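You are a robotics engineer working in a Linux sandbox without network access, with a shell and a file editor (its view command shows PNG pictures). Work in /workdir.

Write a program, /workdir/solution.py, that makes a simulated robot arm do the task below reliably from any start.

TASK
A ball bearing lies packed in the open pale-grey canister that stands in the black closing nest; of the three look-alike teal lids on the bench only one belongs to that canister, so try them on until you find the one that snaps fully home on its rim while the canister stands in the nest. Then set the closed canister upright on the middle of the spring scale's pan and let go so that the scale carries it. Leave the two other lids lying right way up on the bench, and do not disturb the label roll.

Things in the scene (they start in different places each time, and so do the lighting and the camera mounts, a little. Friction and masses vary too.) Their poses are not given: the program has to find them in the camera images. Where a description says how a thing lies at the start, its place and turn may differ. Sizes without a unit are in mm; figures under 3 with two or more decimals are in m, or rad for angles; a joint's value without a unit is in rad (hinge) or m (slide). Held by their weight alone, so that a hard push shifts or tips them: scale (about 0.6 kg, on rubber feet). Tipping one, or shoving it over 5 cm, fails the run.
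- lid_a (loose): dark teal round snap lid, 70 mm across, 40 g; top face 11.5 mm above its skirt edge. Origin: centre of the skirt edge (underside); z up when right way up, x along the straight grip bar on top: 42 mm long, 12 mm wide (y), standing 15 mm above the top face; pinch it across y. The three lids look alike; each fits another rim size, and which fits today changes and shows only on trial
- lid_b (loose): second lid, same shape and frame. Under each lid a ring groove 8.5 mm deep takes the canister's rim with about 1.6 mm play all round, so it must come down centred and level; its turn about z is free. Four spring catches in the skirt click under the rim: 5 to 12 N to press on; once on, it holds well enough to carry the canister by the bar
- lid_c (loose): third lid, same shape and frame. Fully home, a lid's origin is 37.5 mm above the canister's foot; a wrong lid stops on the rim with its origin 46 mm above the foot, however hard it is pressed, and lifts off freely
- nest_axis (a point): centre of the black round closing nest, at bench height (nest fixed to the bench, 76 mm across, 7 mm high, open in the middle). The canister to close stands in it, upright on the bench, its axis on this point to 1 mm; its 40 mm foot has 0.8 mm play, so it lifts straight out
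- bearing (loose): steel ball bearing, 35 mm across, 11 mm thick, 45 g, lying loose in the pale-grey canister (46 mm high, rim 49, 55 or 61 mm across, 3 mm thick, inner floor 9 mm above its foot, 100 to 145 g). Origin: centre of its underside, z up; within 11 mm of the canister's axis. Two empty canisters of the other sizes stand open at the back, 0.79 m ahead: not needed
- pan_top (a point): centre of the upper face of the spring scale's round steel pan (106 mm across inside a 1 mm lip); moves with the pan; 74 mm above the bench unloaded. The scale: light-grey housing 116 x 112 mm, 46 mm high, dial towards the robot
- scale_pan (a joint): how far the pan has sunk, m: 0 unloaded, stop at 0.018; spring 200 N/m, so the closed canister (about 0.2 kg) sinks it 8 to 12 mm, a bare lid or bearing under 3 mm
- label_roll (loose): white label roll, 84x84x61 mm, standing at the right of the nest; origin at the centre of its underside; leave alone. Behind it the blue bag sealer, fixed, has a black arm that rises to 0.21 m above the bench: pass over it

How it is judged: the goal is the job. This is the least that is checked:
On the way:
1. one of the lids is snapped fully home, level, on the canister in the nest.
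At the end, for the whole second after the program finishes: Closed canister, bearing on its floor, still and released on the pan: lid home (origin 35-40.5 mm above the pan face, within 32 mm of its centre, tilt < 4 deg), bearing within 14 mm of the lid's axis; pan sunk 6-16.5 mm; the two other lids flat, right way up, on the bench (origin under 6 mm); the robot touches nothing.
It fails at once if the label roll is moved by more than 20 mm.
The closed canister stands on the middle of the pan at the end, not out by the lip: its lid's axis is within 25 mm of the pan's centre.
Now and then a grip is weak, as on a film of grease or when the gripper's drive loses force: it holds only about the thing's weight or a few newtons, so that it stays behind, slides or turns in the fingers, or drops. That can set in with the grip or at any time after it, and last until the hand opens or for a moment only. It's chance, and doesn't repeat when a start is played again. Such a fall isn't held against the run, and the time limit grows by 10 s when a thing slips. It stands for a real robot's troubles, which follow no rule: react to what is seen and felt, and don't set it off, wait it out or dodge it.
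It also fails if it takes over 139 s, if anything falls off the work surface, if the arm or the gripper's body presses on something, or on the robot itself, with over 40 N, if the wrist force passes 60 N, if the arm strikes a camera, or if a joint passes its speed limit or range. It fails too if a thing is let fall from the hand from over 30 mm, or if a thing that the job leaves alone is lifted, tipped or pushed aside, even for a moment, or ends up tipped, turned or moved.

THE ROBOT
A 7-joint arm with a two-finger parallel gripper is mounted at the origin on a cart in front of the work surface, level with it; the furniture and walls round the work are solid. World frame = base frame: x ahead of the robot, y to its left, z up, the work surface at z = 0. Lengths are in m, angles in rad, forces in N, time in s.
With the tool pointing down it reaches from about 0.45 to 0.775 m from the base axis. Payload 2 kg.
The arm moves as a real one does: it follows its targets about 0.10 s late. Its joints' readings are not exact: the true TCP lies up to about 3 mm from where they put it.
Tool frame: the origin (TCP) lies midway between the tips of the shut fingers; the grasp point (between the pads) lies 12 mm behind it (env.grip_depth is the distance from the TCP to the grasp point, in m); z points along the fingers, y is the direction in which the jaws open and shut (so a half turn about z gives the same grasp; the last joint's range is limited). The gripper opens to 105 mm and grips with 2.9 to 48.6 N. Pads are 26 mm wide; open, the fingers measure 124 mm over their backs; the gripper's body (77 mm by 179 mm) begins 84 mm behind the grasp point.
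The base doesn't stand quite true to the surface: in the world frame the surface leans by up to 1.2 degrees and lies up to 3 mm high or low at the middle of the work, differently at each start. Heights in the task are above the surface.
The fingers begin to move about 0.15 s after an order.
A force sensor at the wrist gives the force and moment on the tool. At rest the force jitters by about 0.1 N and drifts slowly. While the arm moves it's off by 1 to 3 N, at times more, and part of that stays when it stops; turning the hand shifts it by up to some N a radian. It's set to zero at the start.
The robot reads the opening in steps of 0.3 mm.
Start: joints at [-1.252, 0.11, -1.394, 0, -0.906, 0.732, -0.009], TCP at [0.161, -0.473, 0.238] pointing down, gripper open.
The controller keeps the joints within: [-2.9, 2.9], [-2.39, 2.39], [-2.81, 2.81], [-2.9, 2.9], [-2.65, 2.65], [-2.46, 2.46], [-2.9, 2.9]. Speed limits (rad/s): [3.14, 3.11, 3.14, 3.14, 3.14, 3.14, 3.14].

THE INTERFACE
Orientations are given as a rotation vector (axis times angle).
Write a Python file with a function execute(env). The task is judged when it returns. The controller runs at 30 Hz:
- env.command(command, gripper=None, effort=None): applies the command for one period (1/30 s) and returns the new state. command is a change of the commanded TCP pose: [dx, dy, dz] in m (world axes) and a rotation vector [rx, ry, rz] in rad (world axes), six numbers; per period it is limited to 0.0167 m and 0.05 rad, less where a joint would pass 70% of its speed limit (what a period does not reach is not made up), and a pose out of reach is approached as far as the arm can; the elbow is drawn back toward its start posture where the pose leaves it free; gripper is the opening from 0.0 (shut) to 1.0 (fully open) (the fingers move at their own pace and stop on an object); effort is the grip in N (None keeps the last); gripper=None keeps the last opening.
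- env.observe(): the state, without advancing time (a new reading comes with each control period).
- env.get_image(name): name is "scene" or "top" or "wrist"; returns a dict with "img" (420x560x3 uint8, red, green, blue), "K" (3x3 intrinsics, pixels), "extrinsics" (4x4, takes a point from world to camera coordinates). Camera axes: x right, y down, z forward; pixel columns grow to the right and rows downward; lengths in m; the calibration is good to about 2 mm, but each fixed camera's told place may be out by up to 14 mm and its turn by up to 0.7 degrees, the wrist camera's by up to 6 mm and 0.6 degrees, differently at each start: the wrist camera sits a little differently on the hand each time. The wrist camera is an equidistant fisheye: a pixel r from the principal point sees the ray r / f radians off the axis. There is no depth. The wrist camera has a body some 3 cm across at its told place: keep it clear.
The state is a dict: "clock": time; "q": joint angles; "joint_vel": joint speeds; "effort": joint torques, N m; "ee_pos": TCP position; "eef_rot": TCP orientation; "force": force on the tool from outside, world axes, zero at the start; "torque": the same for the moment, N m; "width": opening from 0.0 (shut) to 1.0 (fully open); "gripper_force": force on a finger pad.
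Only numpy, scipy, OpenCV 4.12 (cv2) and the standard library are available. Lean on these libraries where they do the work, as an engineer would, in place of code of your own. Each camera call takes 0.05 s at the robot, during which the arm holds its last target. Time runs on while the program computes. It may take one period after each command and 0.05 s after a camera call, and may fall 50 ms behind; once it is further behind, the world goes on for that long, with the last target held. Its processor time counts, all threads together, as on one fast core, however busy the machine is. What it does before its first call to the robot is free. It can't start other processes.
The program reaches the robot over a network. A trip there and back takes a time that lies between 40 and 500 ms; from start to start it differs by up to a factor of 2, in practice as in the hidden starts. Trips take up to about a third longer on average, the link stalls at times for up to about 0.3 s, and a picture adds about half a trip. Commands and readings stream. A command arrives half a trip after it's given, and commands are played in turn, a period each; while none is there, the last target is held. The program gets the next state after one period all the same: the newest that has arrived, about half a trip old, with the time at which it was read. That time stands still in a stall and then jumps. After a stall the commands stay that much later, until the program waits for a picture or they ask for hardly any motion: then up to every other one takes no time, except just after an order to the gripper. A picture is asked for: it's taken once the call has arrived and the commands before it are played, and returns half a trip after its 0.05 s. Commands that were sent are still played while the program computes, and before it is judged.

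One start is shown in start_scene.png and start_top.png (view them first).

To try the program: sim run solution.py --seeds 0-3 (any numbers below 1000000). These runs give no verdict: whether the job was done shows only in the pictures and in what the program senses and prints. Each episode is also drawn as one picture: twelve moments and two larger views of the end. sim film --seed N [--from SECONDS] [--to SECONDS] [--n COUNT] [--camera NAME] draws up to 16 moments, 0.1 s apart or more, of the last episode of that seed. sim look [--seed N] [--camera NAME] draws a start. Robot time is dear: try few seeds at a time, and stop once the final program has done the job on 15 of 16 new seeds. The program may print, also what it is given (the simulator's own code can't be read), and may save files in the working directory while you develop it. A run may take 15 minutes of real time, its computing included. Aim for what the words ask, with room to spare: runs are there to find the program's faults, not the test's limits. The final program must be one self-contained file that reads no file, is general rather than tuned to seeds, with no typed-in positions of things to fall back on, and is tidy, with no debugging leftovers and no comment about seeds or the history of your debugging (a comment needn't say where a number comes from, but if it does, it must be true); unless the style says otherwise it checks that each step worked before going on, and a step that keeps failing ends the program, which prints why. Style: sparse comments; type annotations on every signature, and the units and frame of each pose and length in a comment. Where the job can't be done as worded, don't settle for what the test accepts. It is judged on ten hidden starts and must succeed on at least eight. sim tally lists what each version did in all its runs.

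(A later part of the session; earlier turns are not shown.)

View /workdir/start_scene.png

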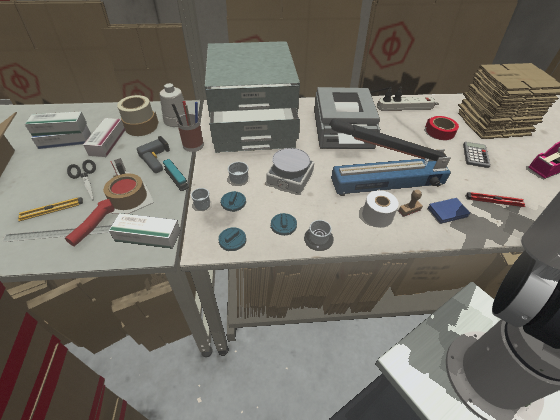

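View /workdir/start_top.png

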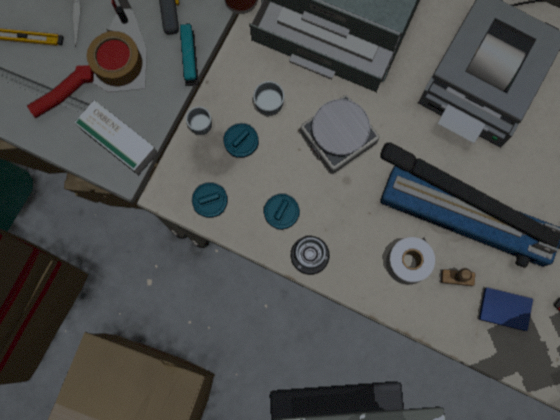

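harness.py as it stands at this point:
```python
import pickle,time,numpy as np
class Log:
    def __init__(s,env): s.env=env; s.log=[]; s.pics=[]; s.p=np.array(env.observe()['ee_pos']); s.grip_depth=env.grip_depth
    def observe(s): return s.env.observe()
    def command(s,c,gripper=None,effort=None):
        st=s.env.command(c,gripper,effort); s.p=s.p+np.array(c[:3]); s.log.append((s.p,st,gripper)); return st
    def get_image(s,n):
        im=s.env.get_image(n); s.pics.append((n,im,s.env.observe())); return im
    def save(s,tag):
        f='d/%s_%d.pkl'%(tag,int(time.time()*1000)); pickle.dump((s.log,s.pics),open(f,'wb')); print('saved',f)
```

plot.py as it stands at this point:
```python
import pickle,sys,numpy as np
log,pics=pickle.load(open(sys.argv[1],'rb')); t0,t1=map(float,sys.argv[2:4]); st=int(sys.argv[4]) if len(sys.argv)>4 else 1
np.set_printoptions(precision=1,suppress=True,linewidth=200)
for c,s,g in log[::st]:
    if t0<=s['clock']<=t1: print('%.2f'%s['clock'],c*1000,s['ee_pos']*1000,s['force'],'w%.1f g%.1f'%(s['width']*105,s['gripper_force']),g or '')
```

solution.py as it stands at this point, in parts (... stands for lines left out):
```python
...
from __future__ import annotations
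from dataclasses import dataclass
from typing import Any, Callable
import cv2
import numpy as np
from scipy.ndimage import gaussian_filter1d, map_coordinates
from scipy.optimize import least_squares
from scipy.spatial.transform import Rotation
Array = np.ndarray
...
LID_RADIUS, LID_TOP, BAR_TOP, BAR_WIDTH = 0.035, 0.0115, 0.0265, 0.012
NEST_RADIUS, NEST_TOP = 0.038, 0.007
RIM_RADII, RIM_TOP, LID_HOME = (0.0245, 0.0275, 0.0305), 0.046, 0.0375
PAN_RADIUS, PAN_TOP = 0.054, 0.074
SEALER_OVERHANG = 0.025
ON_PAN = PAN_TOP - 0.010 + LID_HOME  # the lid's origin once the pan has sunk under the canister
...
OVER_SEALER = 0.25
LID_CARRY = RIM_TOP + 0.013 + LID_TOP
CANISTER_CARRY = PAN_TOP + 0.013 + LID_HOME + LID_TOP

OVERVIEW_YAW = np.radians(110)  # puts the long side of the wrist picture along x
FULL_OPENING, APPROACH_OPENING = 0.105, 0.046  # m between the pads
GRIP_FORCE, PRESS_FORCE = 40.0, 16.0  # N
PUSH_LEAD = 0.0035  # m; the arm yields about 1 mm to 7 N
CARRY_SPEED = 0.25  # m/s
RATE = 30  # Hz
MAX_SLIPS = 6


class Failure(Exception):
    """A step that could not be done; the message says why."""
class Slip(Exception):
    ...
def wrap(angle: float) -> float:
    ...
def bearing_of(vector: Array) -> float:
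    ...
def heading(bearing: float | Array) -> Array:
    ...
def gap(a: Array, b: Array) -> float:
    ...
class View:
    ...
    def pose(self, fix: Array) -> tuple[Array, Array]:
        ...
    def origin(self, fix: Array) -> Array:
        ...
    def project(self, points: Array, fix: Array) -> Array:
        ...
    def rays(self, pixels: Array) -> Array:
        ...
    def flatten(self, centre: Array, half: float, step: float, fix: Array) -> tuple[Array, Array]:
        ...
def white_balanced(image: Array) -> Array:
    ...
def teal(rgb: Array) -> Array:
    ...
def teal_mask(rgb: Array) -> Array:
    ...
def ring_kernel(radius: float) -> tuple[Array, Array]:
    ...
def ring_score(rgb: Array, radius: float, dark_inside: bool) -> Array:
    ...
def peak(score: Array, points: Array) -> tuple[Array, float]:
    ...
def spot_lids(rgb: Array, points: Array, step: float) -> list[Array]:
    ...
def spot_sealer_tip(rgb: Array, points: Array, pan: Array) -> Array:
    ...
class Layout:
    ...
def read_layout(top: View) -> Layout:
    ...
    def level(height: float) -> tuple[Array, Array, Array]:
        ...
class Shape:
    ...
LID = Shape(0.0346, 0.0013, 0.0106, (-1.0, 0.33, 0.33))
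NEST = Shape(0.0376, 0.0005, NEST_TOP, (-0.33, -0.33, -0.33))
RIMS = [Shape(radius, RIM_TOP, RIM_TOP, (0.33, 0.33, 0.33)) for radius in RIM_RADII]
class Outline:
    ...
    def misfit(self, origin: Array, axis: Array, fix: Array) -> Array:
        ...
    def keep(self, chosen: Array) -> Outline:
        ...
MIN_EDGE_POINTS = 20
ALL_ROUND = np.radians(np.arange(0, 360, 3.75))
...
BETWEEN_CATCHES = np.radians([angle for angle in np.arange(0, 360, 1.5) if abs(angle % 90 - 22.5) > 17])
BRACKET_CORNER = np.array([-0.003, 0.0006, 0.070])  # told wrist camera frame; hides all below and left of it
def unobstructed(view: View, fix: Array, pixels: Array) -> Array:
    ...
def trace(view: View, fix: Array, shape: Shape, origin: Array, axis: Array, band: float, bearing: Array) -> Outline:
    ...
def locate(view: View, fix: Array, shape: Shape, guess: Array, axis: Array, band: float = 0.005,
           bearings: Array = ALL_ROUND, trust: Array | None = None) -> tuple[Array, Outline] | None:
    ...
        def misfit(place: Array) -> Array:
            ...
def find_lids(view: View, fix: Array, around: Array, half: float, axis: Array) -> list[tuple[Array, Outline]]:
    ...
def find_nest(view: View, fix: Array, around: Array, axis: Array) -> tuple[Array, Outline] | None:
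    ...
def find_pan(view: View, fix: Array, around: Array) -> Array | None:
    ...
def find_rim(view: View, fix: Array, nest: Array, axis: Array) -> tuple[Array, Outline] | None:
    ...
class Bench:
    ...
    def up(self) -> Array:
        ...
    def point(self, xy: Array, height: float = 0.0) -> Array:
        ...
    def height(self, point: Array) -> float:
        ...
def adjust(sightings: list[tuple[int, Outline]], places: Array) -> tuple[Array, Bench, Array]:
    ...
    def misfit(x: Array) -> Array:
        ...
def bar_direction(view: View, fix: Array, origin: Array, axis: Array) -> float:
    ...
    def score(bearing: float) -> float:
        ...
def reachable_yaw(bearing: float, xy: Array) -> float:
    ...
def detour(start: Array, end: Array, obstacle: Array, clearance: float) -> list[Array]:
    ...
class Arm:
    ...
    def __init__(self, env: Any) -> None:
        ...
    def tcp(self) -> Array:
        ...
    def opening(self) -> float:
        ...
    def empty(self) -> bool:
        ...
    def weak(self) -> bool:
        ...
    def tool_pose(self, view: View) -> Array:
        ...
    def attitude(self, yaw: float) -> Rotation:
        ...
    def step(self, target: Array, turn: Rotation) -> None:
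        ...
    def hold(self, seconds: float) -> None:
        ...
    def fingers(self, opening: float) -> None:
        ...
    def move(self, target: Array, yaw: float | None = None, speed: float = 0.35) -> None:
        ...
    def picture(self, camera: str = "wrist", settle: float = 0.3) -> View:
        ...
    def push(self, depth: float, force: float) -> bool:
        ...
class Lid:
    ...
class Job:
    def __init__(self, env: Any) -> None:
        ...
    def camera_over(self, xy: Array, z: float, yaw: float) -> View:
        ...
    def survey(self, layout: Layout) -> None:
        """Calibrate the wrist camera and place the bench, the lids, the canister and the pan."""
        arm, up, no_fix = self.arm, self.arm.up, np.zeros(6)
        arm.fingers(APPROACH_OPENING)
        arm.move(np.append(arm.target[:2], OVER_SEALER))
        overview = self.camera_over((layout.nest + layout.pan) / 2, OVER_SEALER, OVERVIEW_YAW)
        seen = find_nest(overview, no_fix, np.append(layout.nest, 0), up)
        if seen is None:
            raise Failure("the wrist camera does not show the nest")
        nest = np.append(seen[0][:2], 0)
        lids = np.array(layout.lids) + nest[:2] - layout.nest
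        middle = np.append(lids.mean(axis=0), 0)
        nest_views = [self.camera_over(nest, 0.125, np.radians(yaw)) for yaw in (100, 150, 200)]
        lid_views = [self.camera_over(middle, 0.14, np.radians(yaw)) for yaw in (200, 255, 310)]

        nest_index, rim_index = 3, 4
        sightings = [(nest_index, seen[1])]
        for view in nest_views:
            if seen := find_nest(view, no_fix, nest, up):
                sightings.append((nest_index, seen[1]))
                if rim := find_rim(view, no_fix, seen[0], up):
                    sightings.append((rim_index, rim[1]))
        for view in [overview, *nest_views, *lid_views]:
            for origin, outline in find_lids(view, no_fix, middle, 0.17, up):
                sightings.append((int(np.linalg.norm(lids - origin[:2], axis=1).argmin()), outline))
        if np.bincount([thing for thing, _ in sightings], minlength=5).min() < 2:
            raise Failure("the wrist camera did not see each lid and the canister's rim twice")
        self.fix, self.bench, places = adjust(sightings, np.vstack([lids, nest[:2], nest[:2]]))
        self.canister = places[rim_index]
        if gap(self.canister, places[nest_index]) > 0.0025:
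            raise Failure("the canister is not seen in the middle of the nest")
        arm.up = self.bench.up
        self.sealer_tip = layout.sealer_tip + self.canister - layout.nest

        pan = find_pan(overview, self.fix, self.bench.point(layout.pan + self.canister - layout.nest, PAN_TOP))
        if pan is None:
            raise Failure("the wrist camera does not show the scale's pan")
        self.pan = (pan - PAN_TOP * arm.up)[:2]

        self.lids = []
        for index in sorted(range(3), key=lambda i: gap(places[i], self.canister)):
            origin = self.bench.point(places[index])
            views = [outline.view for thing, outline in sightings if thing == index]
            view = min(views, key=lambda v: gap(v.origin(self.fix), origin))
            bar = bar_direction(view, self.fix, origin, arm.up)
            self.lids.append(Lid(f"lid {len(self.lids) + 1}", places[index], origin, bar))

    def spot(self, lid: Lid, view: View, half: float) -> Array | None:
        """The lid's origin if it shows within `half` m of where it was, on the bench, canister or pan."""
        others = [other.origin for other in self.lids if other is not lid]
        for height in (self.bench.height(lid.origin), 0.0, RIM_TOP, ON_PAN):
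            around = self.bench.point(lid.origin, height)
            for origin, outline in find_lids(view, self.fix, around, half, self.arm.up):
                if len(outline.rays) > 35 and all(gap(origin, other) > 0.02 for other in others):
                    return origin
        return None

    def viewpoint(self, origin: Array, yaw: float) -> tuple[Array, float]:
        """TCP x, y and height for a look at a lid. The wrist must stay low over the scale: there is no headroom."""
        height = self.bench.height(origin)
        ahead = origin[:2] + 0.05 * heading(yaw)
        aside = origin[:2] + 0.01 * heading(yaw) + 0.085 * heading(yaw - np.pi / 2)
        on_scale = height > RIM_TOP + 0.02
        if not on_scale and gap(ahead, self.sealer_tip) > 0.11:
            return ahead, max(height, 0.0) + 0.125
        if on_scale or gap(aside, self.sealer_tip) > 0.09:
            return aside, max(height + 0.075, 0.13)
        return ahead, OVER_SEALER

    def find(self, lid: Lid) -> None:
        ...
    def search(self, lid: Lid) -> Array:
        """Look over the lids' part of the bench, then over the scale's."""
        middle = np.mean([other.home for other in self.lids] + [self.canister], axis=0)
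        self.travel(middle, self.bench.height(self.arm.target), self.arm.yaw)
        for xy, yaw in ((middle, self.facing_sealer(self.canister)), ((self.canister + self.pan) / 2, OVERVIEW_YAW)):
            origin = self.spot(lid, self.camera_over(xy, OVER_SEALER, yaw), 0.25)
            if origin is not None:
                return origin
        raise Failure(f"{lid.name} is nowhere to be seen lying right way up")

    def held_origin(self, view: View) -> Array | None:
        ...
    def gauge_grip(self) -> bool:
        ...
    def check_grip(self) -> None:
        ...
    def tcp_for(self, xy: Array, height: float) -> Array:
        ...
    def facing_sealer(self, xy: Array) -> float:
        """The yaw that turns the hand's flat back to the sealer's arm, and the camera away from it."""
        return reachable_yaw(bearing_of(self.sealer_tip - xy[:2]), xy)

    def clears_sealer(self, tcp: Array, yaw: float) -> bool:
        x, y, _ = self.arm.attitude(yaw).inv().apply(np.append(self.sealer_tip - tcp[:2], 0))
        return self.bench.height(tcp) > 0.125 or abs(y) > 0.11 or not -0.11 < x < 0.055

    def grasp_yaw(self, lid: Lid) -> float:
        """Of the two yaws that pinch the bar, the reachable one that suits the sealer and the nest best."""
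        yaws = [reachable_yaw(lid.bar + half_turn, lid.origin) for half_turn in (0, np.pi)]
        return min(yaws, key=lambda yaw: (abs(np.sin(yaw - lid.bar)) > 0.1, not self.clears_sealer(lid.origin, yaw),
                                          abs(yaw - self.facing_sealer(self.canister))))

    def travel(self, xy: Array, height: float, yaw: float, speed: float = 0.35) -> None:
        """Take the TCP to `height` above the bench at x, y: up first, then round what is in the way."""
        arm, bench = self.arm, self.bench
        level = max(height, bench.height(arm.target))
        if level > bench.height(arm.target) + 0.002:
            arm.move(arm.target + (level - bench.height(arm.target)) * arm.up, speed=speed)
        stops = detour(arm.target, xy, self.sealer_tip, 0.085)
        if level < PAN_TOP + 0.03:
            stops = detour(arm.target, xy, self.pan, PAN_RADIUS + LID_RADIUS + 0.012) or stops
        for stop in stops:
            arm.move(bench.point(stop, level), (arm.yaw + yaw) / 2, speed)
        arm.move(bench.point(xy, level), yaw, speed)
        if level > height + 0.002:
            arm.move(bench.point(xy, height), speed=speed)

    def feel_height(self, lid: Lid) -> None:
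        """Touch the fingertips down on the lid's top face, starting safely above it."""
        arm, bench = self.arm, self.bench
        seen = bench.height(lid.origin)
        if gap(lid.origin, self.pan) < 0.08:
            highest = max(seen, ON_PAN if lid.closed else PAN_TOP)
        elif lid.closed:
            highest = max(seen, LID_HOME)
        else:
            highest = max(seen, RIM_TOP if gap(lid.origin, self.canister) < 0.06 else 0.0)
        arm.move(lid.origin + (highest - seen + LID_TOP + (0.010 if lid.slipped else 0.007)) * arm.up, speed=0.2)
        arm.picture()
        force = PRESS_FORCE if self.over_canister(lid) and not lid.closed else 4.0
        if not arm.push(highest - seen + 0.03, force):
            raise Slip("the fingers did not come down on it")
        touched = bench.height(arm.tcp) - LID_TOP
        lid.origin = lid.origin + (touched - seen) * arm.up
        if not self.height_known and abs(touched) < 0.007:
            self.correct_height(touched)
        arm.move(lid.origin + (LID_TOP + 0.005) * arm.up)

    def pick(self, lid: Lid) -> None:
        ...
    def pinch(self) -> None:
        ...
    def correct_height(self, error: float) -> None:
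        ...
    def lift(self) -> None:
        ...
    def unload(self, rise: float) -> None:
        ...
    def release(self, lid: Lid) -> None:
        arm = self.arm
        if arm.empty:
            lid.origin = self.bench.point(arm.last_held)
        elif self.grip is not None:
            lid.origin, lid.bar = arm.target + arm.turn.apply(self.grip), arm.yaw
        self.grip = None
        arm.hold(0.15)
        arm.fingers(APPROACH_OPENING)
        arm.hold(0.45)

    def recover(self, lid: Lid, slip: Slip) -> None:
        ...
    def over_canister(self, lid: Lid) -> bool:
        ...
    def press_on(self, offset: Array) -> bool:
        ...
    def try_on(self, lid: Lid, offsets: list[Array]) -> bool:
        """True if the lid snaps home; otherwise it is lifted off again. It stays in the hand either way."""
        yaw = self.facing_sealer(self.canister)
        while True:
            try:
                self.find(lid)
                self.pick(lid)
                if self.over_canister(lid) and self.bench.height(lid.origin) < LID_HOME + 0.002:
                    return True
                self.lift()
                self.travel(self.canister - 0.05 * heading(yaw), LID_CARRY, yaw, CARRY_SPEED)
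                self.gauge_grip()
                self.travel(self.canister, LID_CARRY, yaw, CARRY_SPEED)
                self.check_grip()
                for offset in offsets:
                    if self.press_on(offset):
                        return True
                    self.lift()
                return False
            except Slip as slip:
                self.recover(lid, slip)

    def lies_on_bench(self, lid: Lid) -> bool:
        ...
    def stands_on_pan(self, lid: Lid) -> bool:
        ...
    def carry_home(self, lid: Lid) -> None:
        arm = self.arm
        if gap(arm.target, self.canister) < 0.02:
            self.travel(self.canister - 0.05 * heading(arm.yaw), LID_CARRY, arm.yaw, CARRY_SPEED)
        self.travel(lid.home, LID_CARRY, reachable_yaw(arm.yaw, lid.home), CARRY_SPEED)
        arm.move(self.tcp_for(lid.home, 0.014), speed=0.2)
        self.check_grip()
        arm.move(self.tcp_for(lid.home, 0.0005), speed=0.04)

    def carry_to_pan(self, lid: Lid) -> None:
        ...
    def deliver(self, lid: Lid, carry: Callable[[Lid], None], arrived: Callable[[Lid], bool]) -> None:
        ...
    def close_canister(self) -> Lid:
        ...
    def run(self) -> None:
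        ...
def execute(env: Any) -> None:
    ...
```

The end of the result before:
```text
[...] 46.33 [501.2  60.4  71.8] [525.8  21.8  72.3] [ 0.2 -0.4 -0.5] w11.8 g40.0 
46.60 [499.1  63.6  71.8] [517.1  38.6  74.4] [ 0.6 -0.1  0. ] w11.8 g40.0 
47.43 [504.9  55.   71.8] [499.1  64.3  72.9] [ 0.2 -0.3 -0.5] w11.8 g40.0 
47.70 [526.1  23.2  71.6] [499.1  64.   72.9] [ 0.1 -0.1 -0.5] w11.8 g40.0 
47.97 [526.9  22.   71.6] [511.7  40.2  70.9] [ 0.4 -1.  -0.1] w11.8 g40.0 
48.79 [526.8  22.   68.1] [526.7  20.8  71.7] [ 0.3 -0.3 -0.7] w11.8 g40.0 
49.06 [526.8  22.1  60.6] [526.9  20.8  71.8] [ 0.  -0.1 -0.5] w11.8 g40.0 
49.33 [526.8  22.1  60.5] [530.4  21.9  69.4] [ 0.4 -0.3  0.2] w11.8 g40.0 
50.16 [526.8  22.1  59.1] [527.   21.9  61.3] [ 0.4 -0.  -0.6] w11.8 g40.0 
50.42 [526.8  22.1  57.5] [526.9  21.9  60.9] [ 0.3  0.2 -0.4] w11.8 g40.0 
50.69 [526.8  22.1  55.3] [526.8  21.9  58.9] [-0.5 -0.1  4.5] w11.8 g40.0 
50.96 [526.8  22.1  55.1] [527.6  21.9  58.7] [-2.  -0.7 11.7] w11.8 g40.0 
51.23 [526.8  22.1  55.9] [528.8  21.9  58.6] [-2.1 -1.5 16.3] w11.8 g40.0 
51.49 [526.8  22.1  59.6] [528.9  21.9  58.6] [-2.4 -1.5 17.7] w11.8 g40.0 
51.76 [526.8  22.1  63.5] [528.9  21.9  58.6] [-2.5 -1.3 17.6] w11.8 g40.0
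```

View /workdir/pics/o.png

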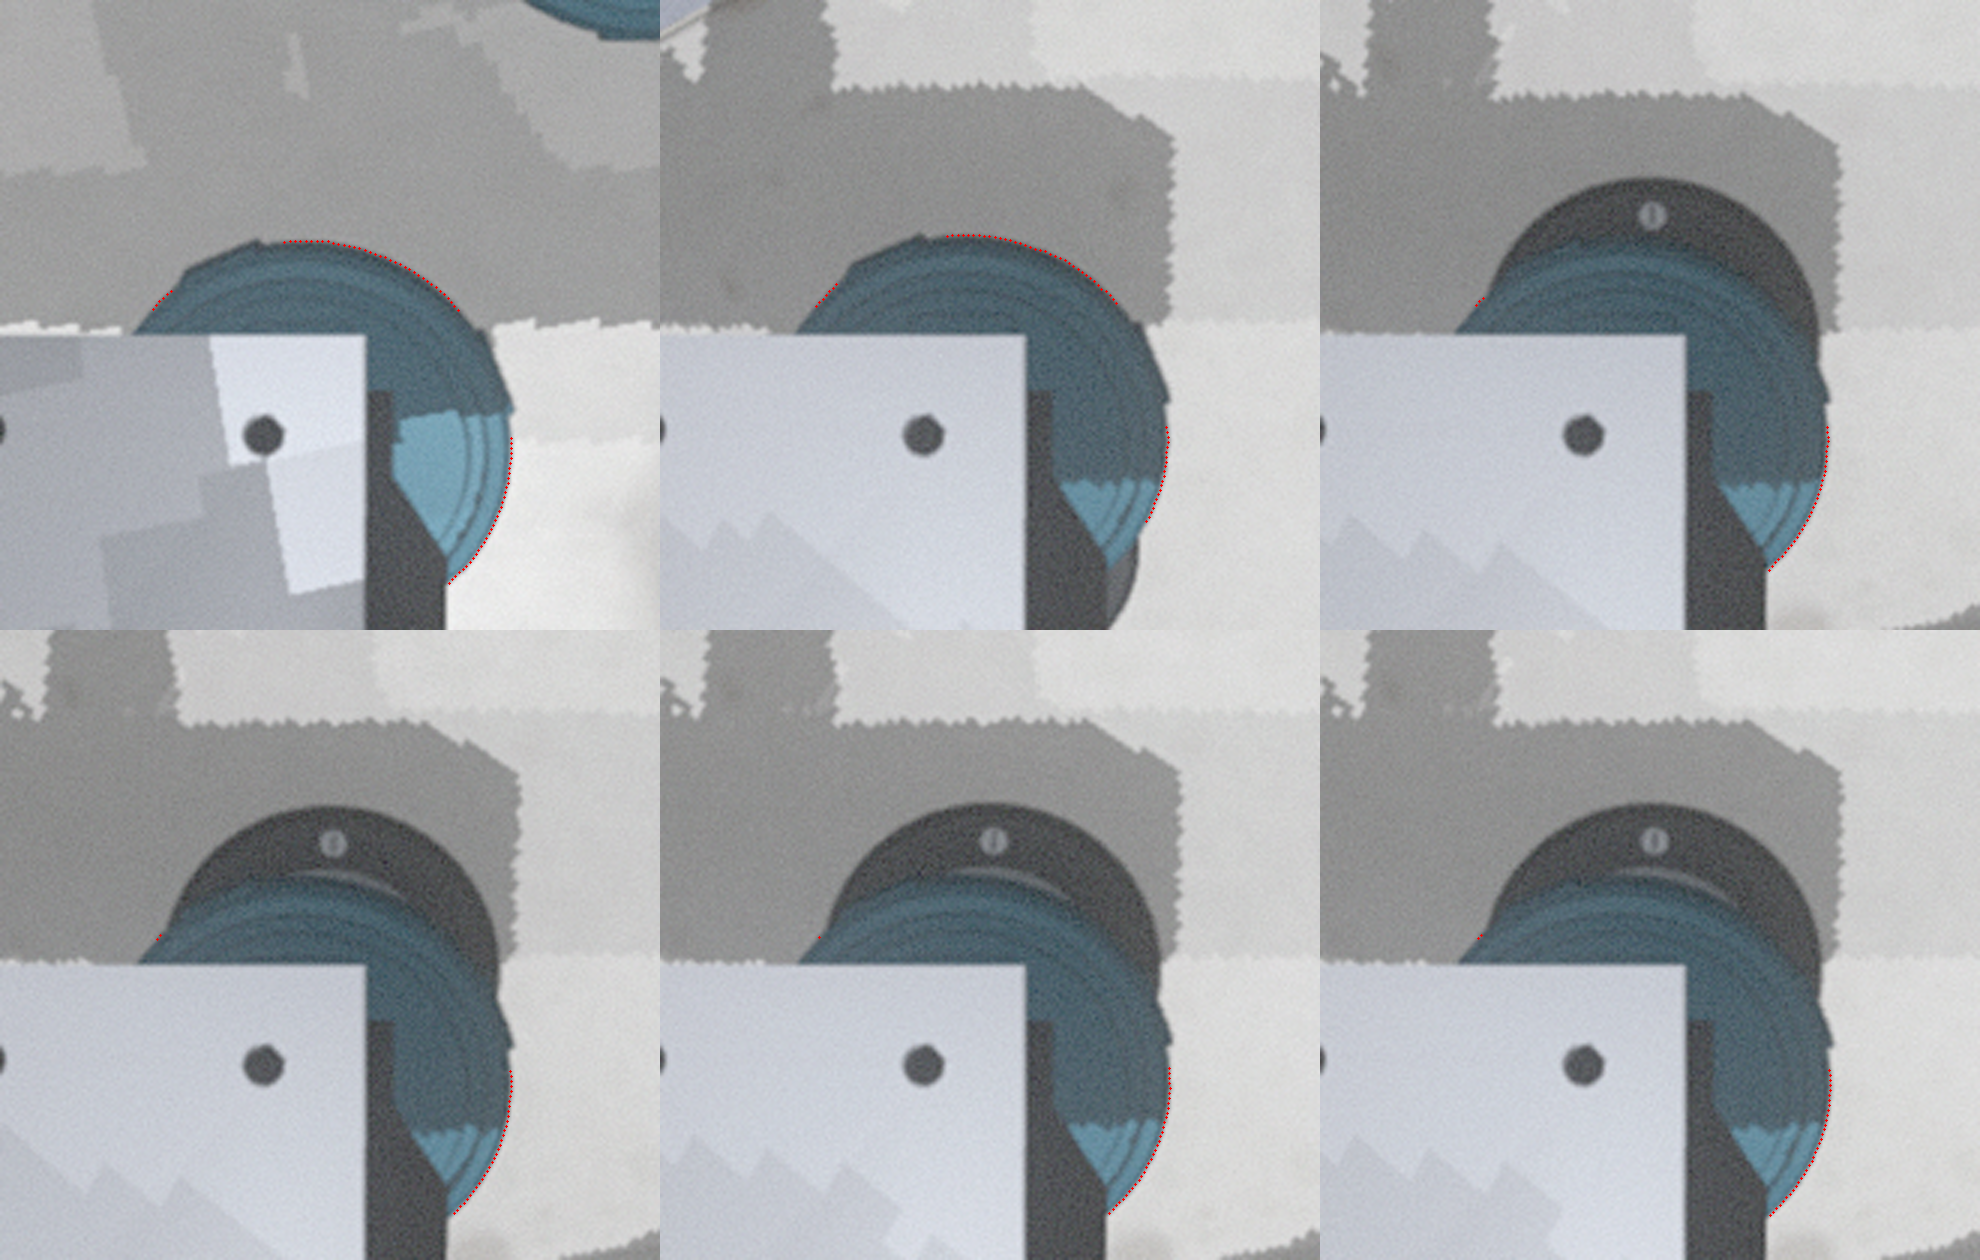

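```bash
cd /workdir; python3 - <<'E'
s=open('solution.py').read()
def rep(a,b):
    global s
    assert s.count(a)==1,(s.count(a),a)
    s=s.replace(a,b)
rep("self.travel(self.canister - 0.05 * heading(yaw), LID_CARRY","self.travel(self.beside_nest(lid), LID_CARRY")
rep("self.travel(self.canister - 0.05 * heading(arm.yaw), LID_CARRY","self.travel(self.beside_nest(lid), LID_CARRY")
rep('''    def travel(''','''    def beside_nest(self, lid: Lid) -> Array:
        """A waypoint (x, y) next to the nest on the way from the lid's place, where the hand has room to turn."""
        spots = self.canister + 0.078 * heading(ALL_ROUND).T
        clear = [xy for xy in spots if gap(xy, self.pan) > PAN_CLEARANCE and gap(xy, self.sealer_tip) > 0.13]
        return min(clear, key=lambda xy: gap(xy, lid.home))

    def travel(''')
rep("self.pan, PAN_RADIUS + LID_RADIUS + 0.012)","self.pan, PAN_CLEARANCE)")
rep("CARRY_SPEED = 0.25","PAN_CLEARANCE = PAN_RADIUS + LID_RADIUS + 0.015  # m from the pan's centre to a lid carried past it\nCARRY_SPEED = 0.25")
open('solution.py','w').write(s)
E
cat > inj.py <<'E'
import sys; sys.path.insert(0,'/workdir')
import numpy as np, solution as S, dev
from harness import Log
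PLAN=open('/workdir/plan.txt').read().split()
def execute(env):
    env=Log(env); dev.instrument(env); J={}; plan=list(PLAN); st={'n':0}
    run=S.Job.run
    def r2(self): J['j']=self; return run(self)
    S.Job.run=r2
    cmd=env.command
    def command(c,gripper=None,effort=None):
        j=J.get('j')
        if st['n']>0:
            st['n']-=1
            if st['n']==0 and gripper is None: gripper=0.0
        elif j and plan and j.grip is not None and not j.arm.empty:
            p=env.p; h=j.bench.height(p); closed=any(l.closed for l in j.lids); k=plan[0]; gc=S.gap(p,j.canister)
            held=min(j.lids,key=lambda l:-1 if l.closed else 0)
            hit={'mid':not closed and h>.065 and .09<gc<.11 and abs(c[0])+abs(c[1])>.001,'edge':not closed and h>.065 and .035<gc<.05,
                 'over':not closed and h>.065 and gc<.012,
                 'onlid':not closed and h>.065 and sum(S.gap(p,l.home)<.055 and S.gap(l.home,J.get('from',p))>.03 for l in j.lids)>0,
                 'clift':closed and h>.09,'cmid':closed and gc>.05,'cedge':closed and S.gap(p,j.pan)<.07,'cpan':closed and S.gap(p,j.pan)<.015}[k]
            if h<.03: J['from']=p
            if hit: plan.pop(0); st['n']=8; gripper=0.17; print('   INJECT',k,env.observe()['clock'])
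        return cmd(c,gripper,effort)
    env.command=command
    try: S.execute(env)
    finally: env.save('inj')
E
echo "mid clift cmid" > plan.txt; sim run inj.py --seeds 6 | grep -v held_origin; echo "edge cpan" > plan.txt; sim run inj.py --seeds 11 | grep -v held_origin
```

```text
seed 6: stopped at 77.68 s: the arm or the gripper's body pressed on something with over 40 N (arm wrist1 on cubby_goods_2_c12) (77.68 s, 0.59 s of it while the program computed)
  peaks (forces smoothed over 0.04 s; joint_speed as a share of its limit): {'wrist_N': 25.39, 'joint_speed': 0.51}
  printed:
       [15.1 #8] survey (array([  1.3,   0.5,  -2.4,  -4.2,  -1.6, -14.1]), array([  1.7, -13.2,  -0.4]), array([494.9,  66.1]), array([693.9,  -8.9]), array([-1., -1.]), array([592.9, -72.9]))
       [17.3 #9] find (array([596. , 228.6]), 0.2, 72)
       [21.0 #10] correct_height -1.2
       [23.1 #11] pick (-0.0, array([ 0. ,  0. , 11.5]))
       INJECT mid 25.6417
    lid 1: it has left the fingers
       [30.8 #15] find (array([544.1, 128. ]), -0.2, 126)
       [37.3 #17] pick (-0.3, array([-0.3, -0. , 13.1]))
    pressed down to 36.9 mm above the bench
       [46.1 #21] press_on [-0.5  0.1  0. ]
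    lid 1 is home
       INJECT clift 47.7583
    lid 1: it has left the fingers
       [53.9 #24] find (array([501.9,  72.6]), -6.7, 134)
       [58.7 #26] pick (44.0, array([-0.4, -0. , 13.2]))
    lid 1: it has slid or turned in the fingers
       [65.7 #28] find (array([506.7,  71.7]), 45.6, 134)
       [72.0 #30] pick (43.9, array([ 0.2, -0. , 13.1]))
       INJECT cmid 74.4167
    lid 1: it has left the fingers
    saved d/inj_1799218221771.pkl
seed 6 drawn, picture: /workdir/pics/film_47_6.png
1 run
seed 11: ran (54.64 s, 0.71 s of it while the program computed)
  peaks (forces smoothed over 0.04 s; joint_speed as a share of its limit): {'wrist_N': 30.07, 'joint_speed': 0.51}
  printed:
       [15.9 #8] survey (array([ 0.2,  3.1,  5.2, -3.1,  7.9, -9.5]), array([-2.7,  5.1, -7.8]), array([458.7, -10.9]), array([655.7,  15.1]), array([-1., -0.]), array([590.7, -71.9]))
       [17.6 #9] find (array([576. , 113.9]), -0.6, 138)
       [21.7 #10] correct_height -2.0
       [23.9 #11] pick (-0.0, array([-0.2, -0. , 13.1]))
       INJECT edge 27.65
    lid 1: it has left the fingers
       [32.6 #16] find (array([457.6, -13.3]), 46.0, 162)
       [43.1 #18] pick (37.0, array([-0.1,  0. , 13.5]))
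    lid 1 is home
       INJECT cpan 46.575
    lid 1: it has left the fingers
       [53.1 #22] find (array([654.2,  22. ]), 101.6, 53)
    the closed canister stands 7 mm from the middle of the pan, its lid 102 mm above the bench
    saved d/inj_1799218368182.pkl
seed 11 drawn, picture: /workdir/pics/film_48_11.png
1 run
```

```bash
cd /workdir; sim film --seed 6 --from 47 --to 77 --n 16 --camera scene; python3 plot.py d/inj_1799218221771.pkl 74 78 5; python3 - <<'E'
import pickle,cv2,numpy as np
log,pics=pickle.load(open('d/inj_1799218221771.pkl','rb'))
print(len(pics))
cv2.imwrite('pics/o.png',np.vstack([np.hstack([pics[i][1]['img'] for i in r]) for r in ((23,24,27),(28,31,32))])[...,::-1])
E
```

View /workdir/pics/o.png

View /workdir/pics/film_47_6.png

```text
picture: /workdir/pics/part_2_6.png
74.08 [508.9  71.3 137.4] [508.   71.5 116.9] [ 0.  -0.5 -1.8] w11.8 g40.0 
74.24 [523.   65.2 137.2] [510.3  71.8 138.5] [-0.2 -0.4 -1.3] w11.8 g40.0 
74.42 [547.4  54.8 136.9] [508.5  71.6 139.5] [-1.2 -0.2 -2.4] w11.8 g40.0 
74.58 [572.1  44.2 136.5] [516.8  69.7 140.6] [-0.6  0.5 -2.1] w11.8 g40.0 
74.74 [596.8  33.6 136.2] [539.3  60.9 140. ] [-0.  -0.5 -2.5] w11.8 g40.0 
74.92 [621.6  23.  135.9] [565.7  49.9 139.8] [0.6 0.  0.6] w16.4 g0.0 
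75.08 [646.3  12.4 135.6] [590.6  39.7 139.8] [-0.3  0.4  1.1] w17.9 g0.0 
75.25 [671.    1.8 135.2] [615.4  29.4 139.6] [-0.6  0.1 -0.4] w2.5 g0.0 
75.42 [691.4  -7.  135. ] [640.2  19.2 139.4] [-1.7 -0.4 -0.4] w0.5 g0.0 
75.58 [695.7  -8.8 134.9] [665.    9.  139.1] [-1.  -1.4 -0.9] w0.5 g0.0 
75.75 [695.7  -8.8 134.9] [686.9  -0.1 138.4] [ 0.  -0.1 -1.4] w0.5 g0.0 
76.36 [695.7  -8.8 134.9] [695.5  -8.7 135.9] [-0.6 -0.  -0.2] w0.5 g0.0 
76.53 [695.7  -8.8 134.9] [695.6  -9.  135.6] [-0.8 -0.3 -0.2] w0.5 g0.0 
76.69 [695.7  -8.8 134.9] [695.8  -9.1 135.6] [-1.   0.1 -0.1] w0.5 g0.0 
76.86 [695.7  -8.8 134.9] [695.8  -9.1 135.6] [-0.7 -0.  -0.1] w9.8 g0.0 
77.03 [695.8  -8.8 144.9] [695.9  -9.1 135.7] [-0.6 -0.1 -0.2] w37.7 g0.0 
77.19 [696.5  -8.8 191.9] [696.   -9.1 135.7] [-0.6 -0.3 -0.4] w45.8 g0.0 
77.35 [697.1  -8.8 238.9] [695.2  -9.1 140.2] [-0.9 -0.3 -0.7] w46.0 g0.0 
77.53 [697.2  -8.8 248.9] [696.4  -9.1 181.1] [-1.6 -0.1 -0.5] w46.0 g0.0 
33
```

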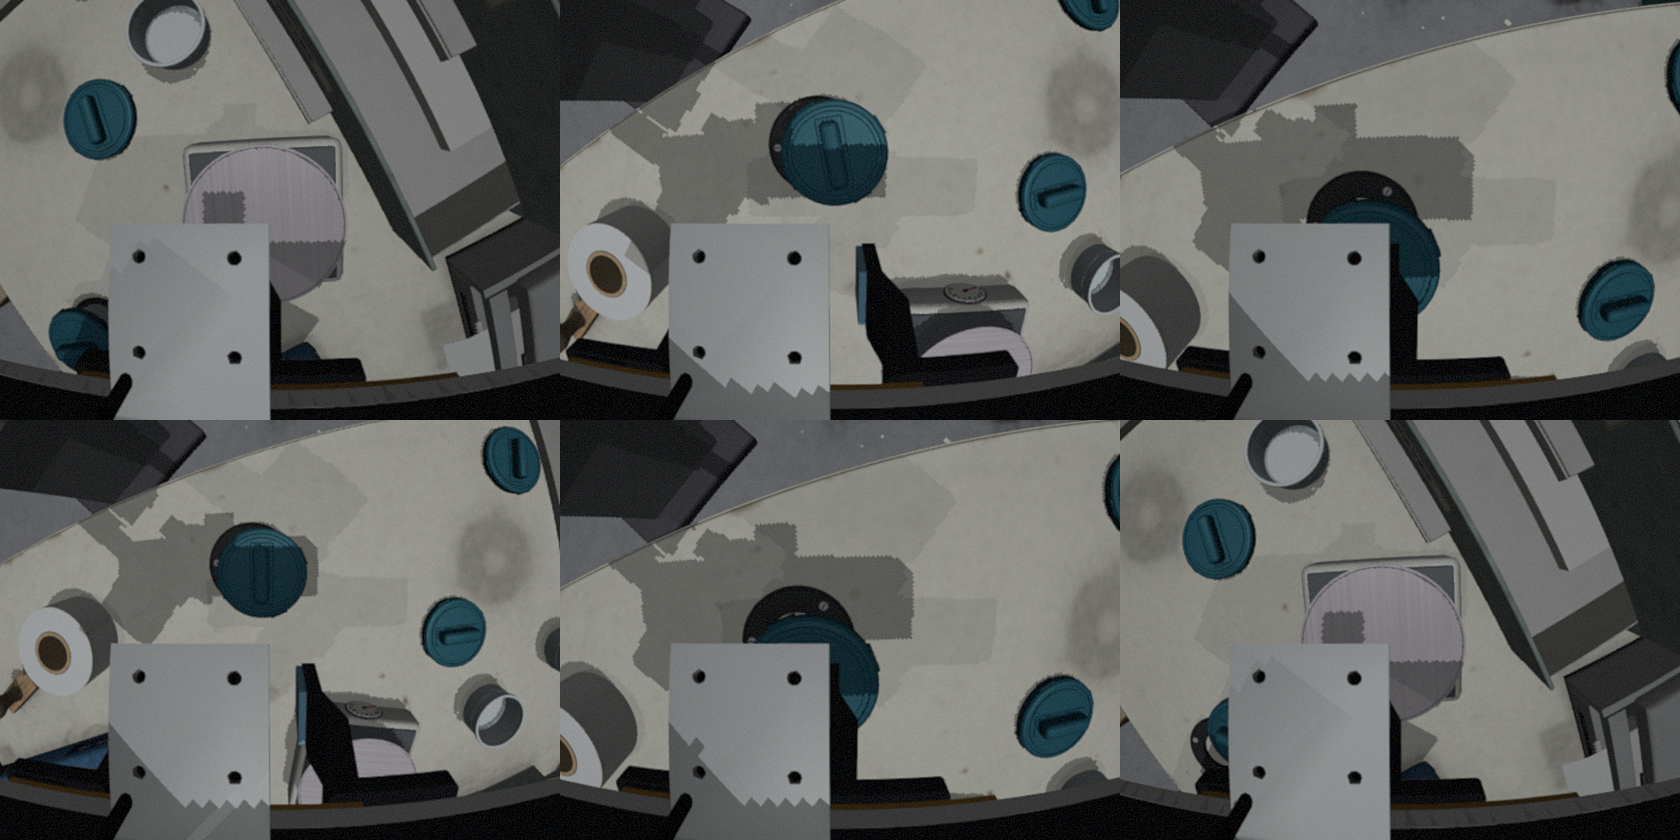

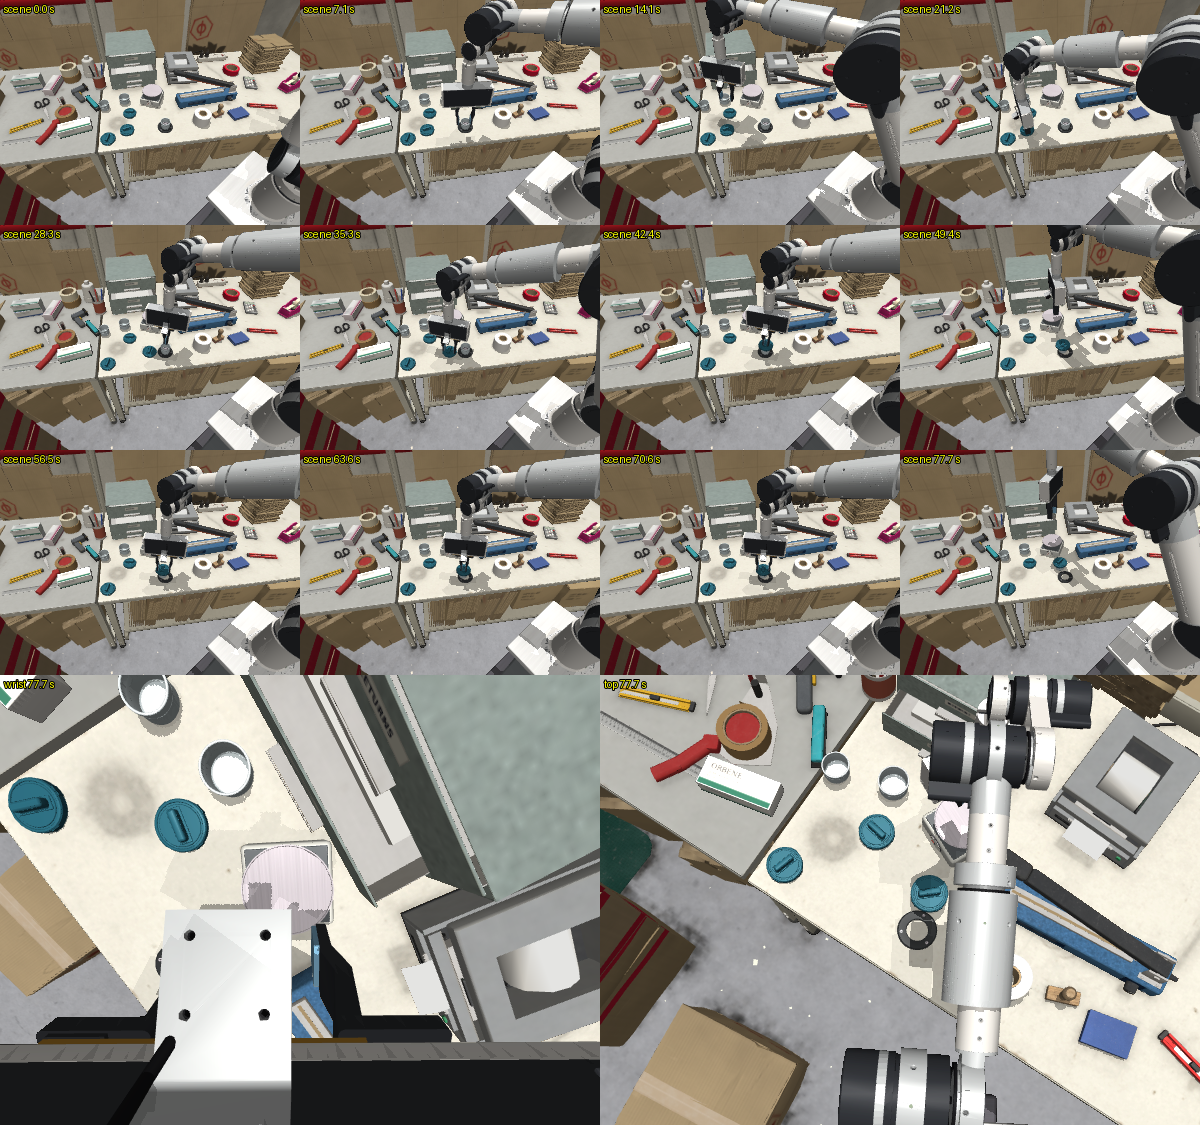

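```bash
cd /workdir; python3 - <<'E'
s=open('solution.py').read()
def rep(a,b):
    global s
    assert s.count(a)==1,(s.count(a),a)
    s=s.replace(a,b)
def between(a,b,new):
    global s
    i=s.index(a); j=s.index(b,i); s=s[:i]+new+s[j:]
between("    def spot(","    def viewpoint",'''    def spot(self, lid: Lid, view: View, half: float) -> Array | None:
        """The lid's origin if it shows within `half` m of where it was, on the bench, canister or pan."""
        others = [other.origin for other in self.lids if other is not lid]
        heights = (LID_HOME, ON_PAN) if lid.closed else (0.0, 0.02, RIM_TOP)
        found = [(len(outline.rays), origin) for height in heights
                 for origin, outline in find_lids(view, self.fix, self.bench.point(lid.origin, height), half, self.arm.up)
                 if len(outline.rays) > 30 and all(gap(origin, other) > 0.015 for other in others)]
        return max(found, key=lambda item: item[0])[1] if found else None

''')
rep('''"""TCP x, y and height for a look at a lid. The wrist must stay low over the scale: there is no headroom."""''','''"""TCP x, y and height from which the lid shows clear of the hand."""''')
rep('''        middle = np.mean([other.home for other in self.lids] + [self.canister], axis=0)
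        self.travel(middle, self.bench.height(self.arm.target), self.arm.yaw)
        for xy, yaw in ((middle, self''','''        self.travel(self.middle, self.bench.height(self.arm.target), self.arm.yaw)
        for xy, yaw in ((self.middle, self''')
rep('''        self.lids = []
''','''        self.middle = places[:4].mean(axis=0)  # of the lids and the nest
        self.lids = []
''')
rep('''        arm, bench = self.arm, self.bench
        level = max(height, bench.height(arm.target))
''','''        arm, bench = self.arm, self.bench
        if height >= OVER_SEALER and gap(arm.target, self.pan) < 0.07:  # the wrist has no headroom over the scale
            self.travel(self.middle, bench.height(arm.target), arm.yaw, speed)
        level = max(height, bench.height(arm.target))
        if gap(xy, self.pan) < 0.07 and level > height + 0.05:
            arm.move(bench.point(self.middle, level), speed=speed)
            arm.move(bench.point(self.middle, height), speed=speed)
            level = height
''')
between("    def grasp_yaw","    def beside_nest",'''    def grasp_yaw(self, lid: Lid) -> float:
        """A yaw that pinches the bar, askew only to spare the sealer: the closing fingers turn the lid."""
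        yaws = [reachable_yaw(lid.bar + half_turn + skew, lid.origin)
                for half_turn in (0, np.pi) for skew in (0, -0.3, 0.3, -0.6, 0.6)]
        at_nest = self.facing_sealer(self.canister)
        return min(yaws, key=lambda yaw: 100 * (not self.clears_sealer(lid.origin, yaw))
                   + 30 * abs(np.sin(yaw - lid.bar)) + abs(yaw - at_nest))

''')
rep("            highest = max(seen, LID_HOME)\n","            highest = max(seen, LID_HOME + (NEST_TOP if gap(lid.origin, self.canister) < 0.06 else 0.0))\n")
rep('''            lid.origin = self.bench.point(arm.last_held)
''','''            lid.origin = self.bench.point(arm.last_held, LID_HOME if lid.closed else 0.0)
''')
rep("(0.010 if lid.slipped else 0.007)","(0.009 if lid.slipped else 0.007)")
open('solution.py','w').write(s)
E
sed -i "s/.035<gc<.05,/.05<gc<.0765 and np.dot(c[:2],j.canister-p[:2])>0 and abs(c[5])<1e-4,/" inj.py
echo "clift cmid" > plan.txt; sim run inj.py --seeds 6 | grep -v held_origin; echo "edge cedge" > plan.txt; sim run inj.py --seeds 11 | grep -v held_origin;  echo "onlid" > plan.txt; sim run inj.py --seeds 10 | grep -v held_origin
```

```text
seed 6: stopped at 54.86 s: the program stopped with an error, or used up its computing time (54.86 s, 0.57 s of it while the program computed)
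  peaks (forces smoothed over 0.04 s; joint_speed as a share of its limit): {'wrist_N': 26.15, 'joint_speed': 0.53}
  printed:
    Traceback (most recent call last):
      File "/workdir/inj.py", line 27, in execute
        try: S.execute(env)
             ~~~~~~~~~^^^^^
      File "/workdir/solution.py", line 920, in execute
        Job(env).run()
        ~~~~~~~~~~~~^^
      File "/workdir/inj.py", line 8, in r2
        def r2(self): J['j']=self; return run(self)
                                          ~~~^^^^^^
      File "/workdir/solution.py", line 913, in run
        self.deliver(lid, self.carry_to_pan, self.stands_on_pan)
        ~~~~~~~~~~~~^^^^^^^^^^^^^^^^^^^^^^^^^^^^^^^^^^^^^^^^^^^^
      File "/workdir/solution.py", line 892, in deliver
        self.find(lid)
        ~~~~~~~~~^^^^^
      File "/workdir/dev.py", line 9, in g
        r=f(self,*a,**k)
      File "/workdir/solution.py", line 622, in find
        lid.origin = self.search(lid) if origin is None else origin
                     ~~~~~~~~~~~^^^^^
      File "/workdir/dev.py", line 9, in g
        r=f(self,*a,**k)
      File "/workdir/solution.py", line 630, in search
        self.travel(self.middle, self.bench.height(self.arm.target), self.arm.yaw)
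        ~~~~~~~~~~~^^^^^^^^^^^^^^^^^^^^^^^^^^^^^^^^^^^^^^^^^^^^^^^^^^^^^^^^^^^^^^^
      File "/workdir/solution.py", line 700, in travel
        self.travel(self.middle, bench.height(arm.target), arm.yaw, speed)
        ~~~~~~~~~~~^^^^^^^^^^^^^^^^^^^^^^^^^^^^^^^^^^^^^^^^^^^^^^^^^^^^^^^
      File "/workdir/solution.py", line 700, in travel
        self.travel(self.middle, bench.height(arm.target), arm.yaw, speed)
        ~~~~~~~~~~~^^^^^^^^^^^^^^^^^^^^^^^^^^^^^^^^^^^^^^^^^^^^^^^^^^^^^^^
      File "/workdir/solution.py", line 700, in travel
        self.travel(self.middle, bench.height(arm.target), arm.yaw, speed)
        ~~~~~~~~~~~^^^^^^^^^^^^^^^^^^^^^^^^^^^^^^^^^^^^^^^^^^^^^^^^^^^^^^^
      File "/workdir/solution.py", line 373, in height
        return float((point - self.point(point)) @ self.up)
                              ~~~~~~~~~~^^^^^^^
      File "/workdir/solution.py", line 370, in point
        return np.append(xy[:2], z) + height * self.up
                                               ^^^^^^^
      File "/workdir/solution.py", line 364, in up
        normal = np.append(-self.plane[1:], 1.0)
    RecursionError: maximum recursion depth exceeded
       [15.0 #8] survey (array([  1.3,   0.5,  -2.4,  -4.2,  -1.6, -14.1]), array([  1.7, -13.2,  -0.4]), array([494.9,  66.1]), array([693.9,  -8.9]), array([-1., -1.]), array([592.9, -72.9]))
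       [17.4 #9] find (array([596. , 228.6]), 0.3, 72)
       [21.1 #10] correct_height -1.2
       [23.2 #11] pick (-0.0, array([ 0. ,  0. , 11.5]))
    pressed down to 37.0 mm above the bench
       [32.4 #15] press_on [-0.7  1.5  0. ]
    lid 1 is home
       INJECT clift 34.05
    lid 1: it has left the fingers
       [39.6 #18] find (array([504.5,  80.3]), 45.6, 122)
       [46.2 #20] pick (44.0, array([-0. , -0. , 13.1]))
       INJECT cmid 48.5167
    lid 1: it has left the fingers
    saved d/inj_1799218591846.pkl
seed 6 drawn, picture: /workdir/pics/film_49_6.png
1 run
seed 11: stopped at 139.01 s: out of time (139.01 s, 1.01 s of it while the program computed)
  peaks (forces smoothed over 0.04 s; joint_speed as a share of its limit): {'wrist_N': 26.57, 'joint_speed': 0.51}
  printed:
       [15.9 #8] survey (array([ 0.2,  3.1,  5.2, -3.2,  8.1, -9.7]), array([-2.7,  5.4, -7.7]), array([458.7, -10.8]), array([655.7,  15.2]), array([-1.,  0.]), array([590.7, -71.9]))
       [17.7 #9] find (array([575.9, 113.9]), -0.5, 138)
       [21.9 #10] correct_height -2.1
       [24.0 #11] pick (-0.0, array([-0.2, -0. , 13.1]))
       INJECT edge 27.625
    lid 1: it has left the fingers
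       [32.9 #16] find (array([503. ,  29.2]), 1.2, 154)
       [45.4 #18] pick (6.7, array([-0.4, -0. , 13.9]))
    lid 1: it has slid or turned in the fingers
       [53.0 #20] find (array([503.2,  27.8]), 2.5, 147)
       [65.5 #22] pick (6.7, array([-1.1,  0. , 14.2]))
    lid 1: it has slid or turned in the fingers
       [73.0 #24] find (array([502.1,  27.1]), 2.3, 138)
       [85.5 #26] pick (6.7, array([-1.6,  0. , 14.3]))
    lid 1: it has slid or turned in the fingers
       [93.0 #28] find (array([499.1,  29.6]), 2.2, 138)
       [105.5 #30] pick (6.7, array([-0.6,  0. , 14.1]))
    lid 1: it has slid or turned in the fingers
       [113.2 #32] find (array([499.1,  29.7]), 1.9, 138)
       [125.7 #34] pick (6.8, array([-1.3,  0. , 14.3]))
    lid 1: it has slid or turned in the fingers
       [133.3 #36] find (array([498.6,  30. ]), 1.8, 134)
    saved d/inj_1799218941404.pkl
seed 11 drawn, picture: /workdir/pics/film_50_11.png
1 run
seed 10: ran (132.65 s, 1.43 s of it while the program computed)
  peaks (forces smoothed over 0.04 s; joint_speed as a share of its limit): {'wrist_N': 22.35, 'joint_speed': 0.51}
  printed:
       [16.2 #8] survey (array([ -3.7,   2.8,   2.2,  -1.6,  -4.3, -16.3]), array([-1.4, -4.7,  2.5]), array([526.5,  22.2]), array([694.5,  63.2]), array([0., 1.]), array([588.5, -70.8]))
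       [19.4 #9] find (array([553.6, 155.9]), -0.3, 10)
       [23.0 #10] correct_height 1.3
       [25.2 #11] pick (0.0, array([ 0.2,  0. , 13.3]))
    pressed down to 44.9 mm above the bench
       [34.7 #15] press_on [ 2.  -0.5 -0. ]
    lid 1 stops on the rim
       [42.6 #18] find (array([553.6, 155.9]), -0.5, 122)
       [44.3 #19] find (array([634.5, 247.2]), -0.4, 158)
       [47.3 #20] pick (0.0, array([-0.8,  0. , 13.2]))
       INJECT onlid 49.775
    lid 2: it has left the fingers
       [56.7 #25] find (array([600.8, 121.2]), 1.8, 134)
       [62.3 #27] pick (8.2, array([ 0.1, -0. , 11.1]))
    lid 2: it has slid or turned in the fingers
       [70.3 #29] find (array([598.8, 121.4]), 2.1, 138)
       [75.9 #31] pick (7.8, array([-0.4,  0. , 11.5]))
    lid 2: it has slid or turned in the fingers
       [85.5 #35] find (array([528.2,  21.6]), 45.2, 122)
       [92.7 #37] pick (45.2, array([-0.2,  0. , 11.7]))
    pressed down to 45.1 mm above the bench
       [100.3 #41] press_on [ 0.6 -0.8 -0. ]
    lid 2 stops on the rim
       [108.3 #44] find (array([634.5, 247. ]), -0.5, 124)
       [109.9 #45] find (array([584.4, 318.9]), -0.0, 101)
       [112.9 #46] pick (0.0, array([ 0.3,  0. , 13.2]))
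    pressed down to 36.6 mm above the bench
       [123.4 #50] press_on [-0.   1.9  0. ]
    lid 3 is home
       [131.1 #53] find (array([694.7,  62.8]), 99.8, 50)
    the closed canister stands 0 mm from the middle of the pan, its lid 100 mm above the bench
    saved d/inj_1799219267658.pkl
seed 10 drawn, picture: /workdir/pics/film_51_10.png
1 run
```

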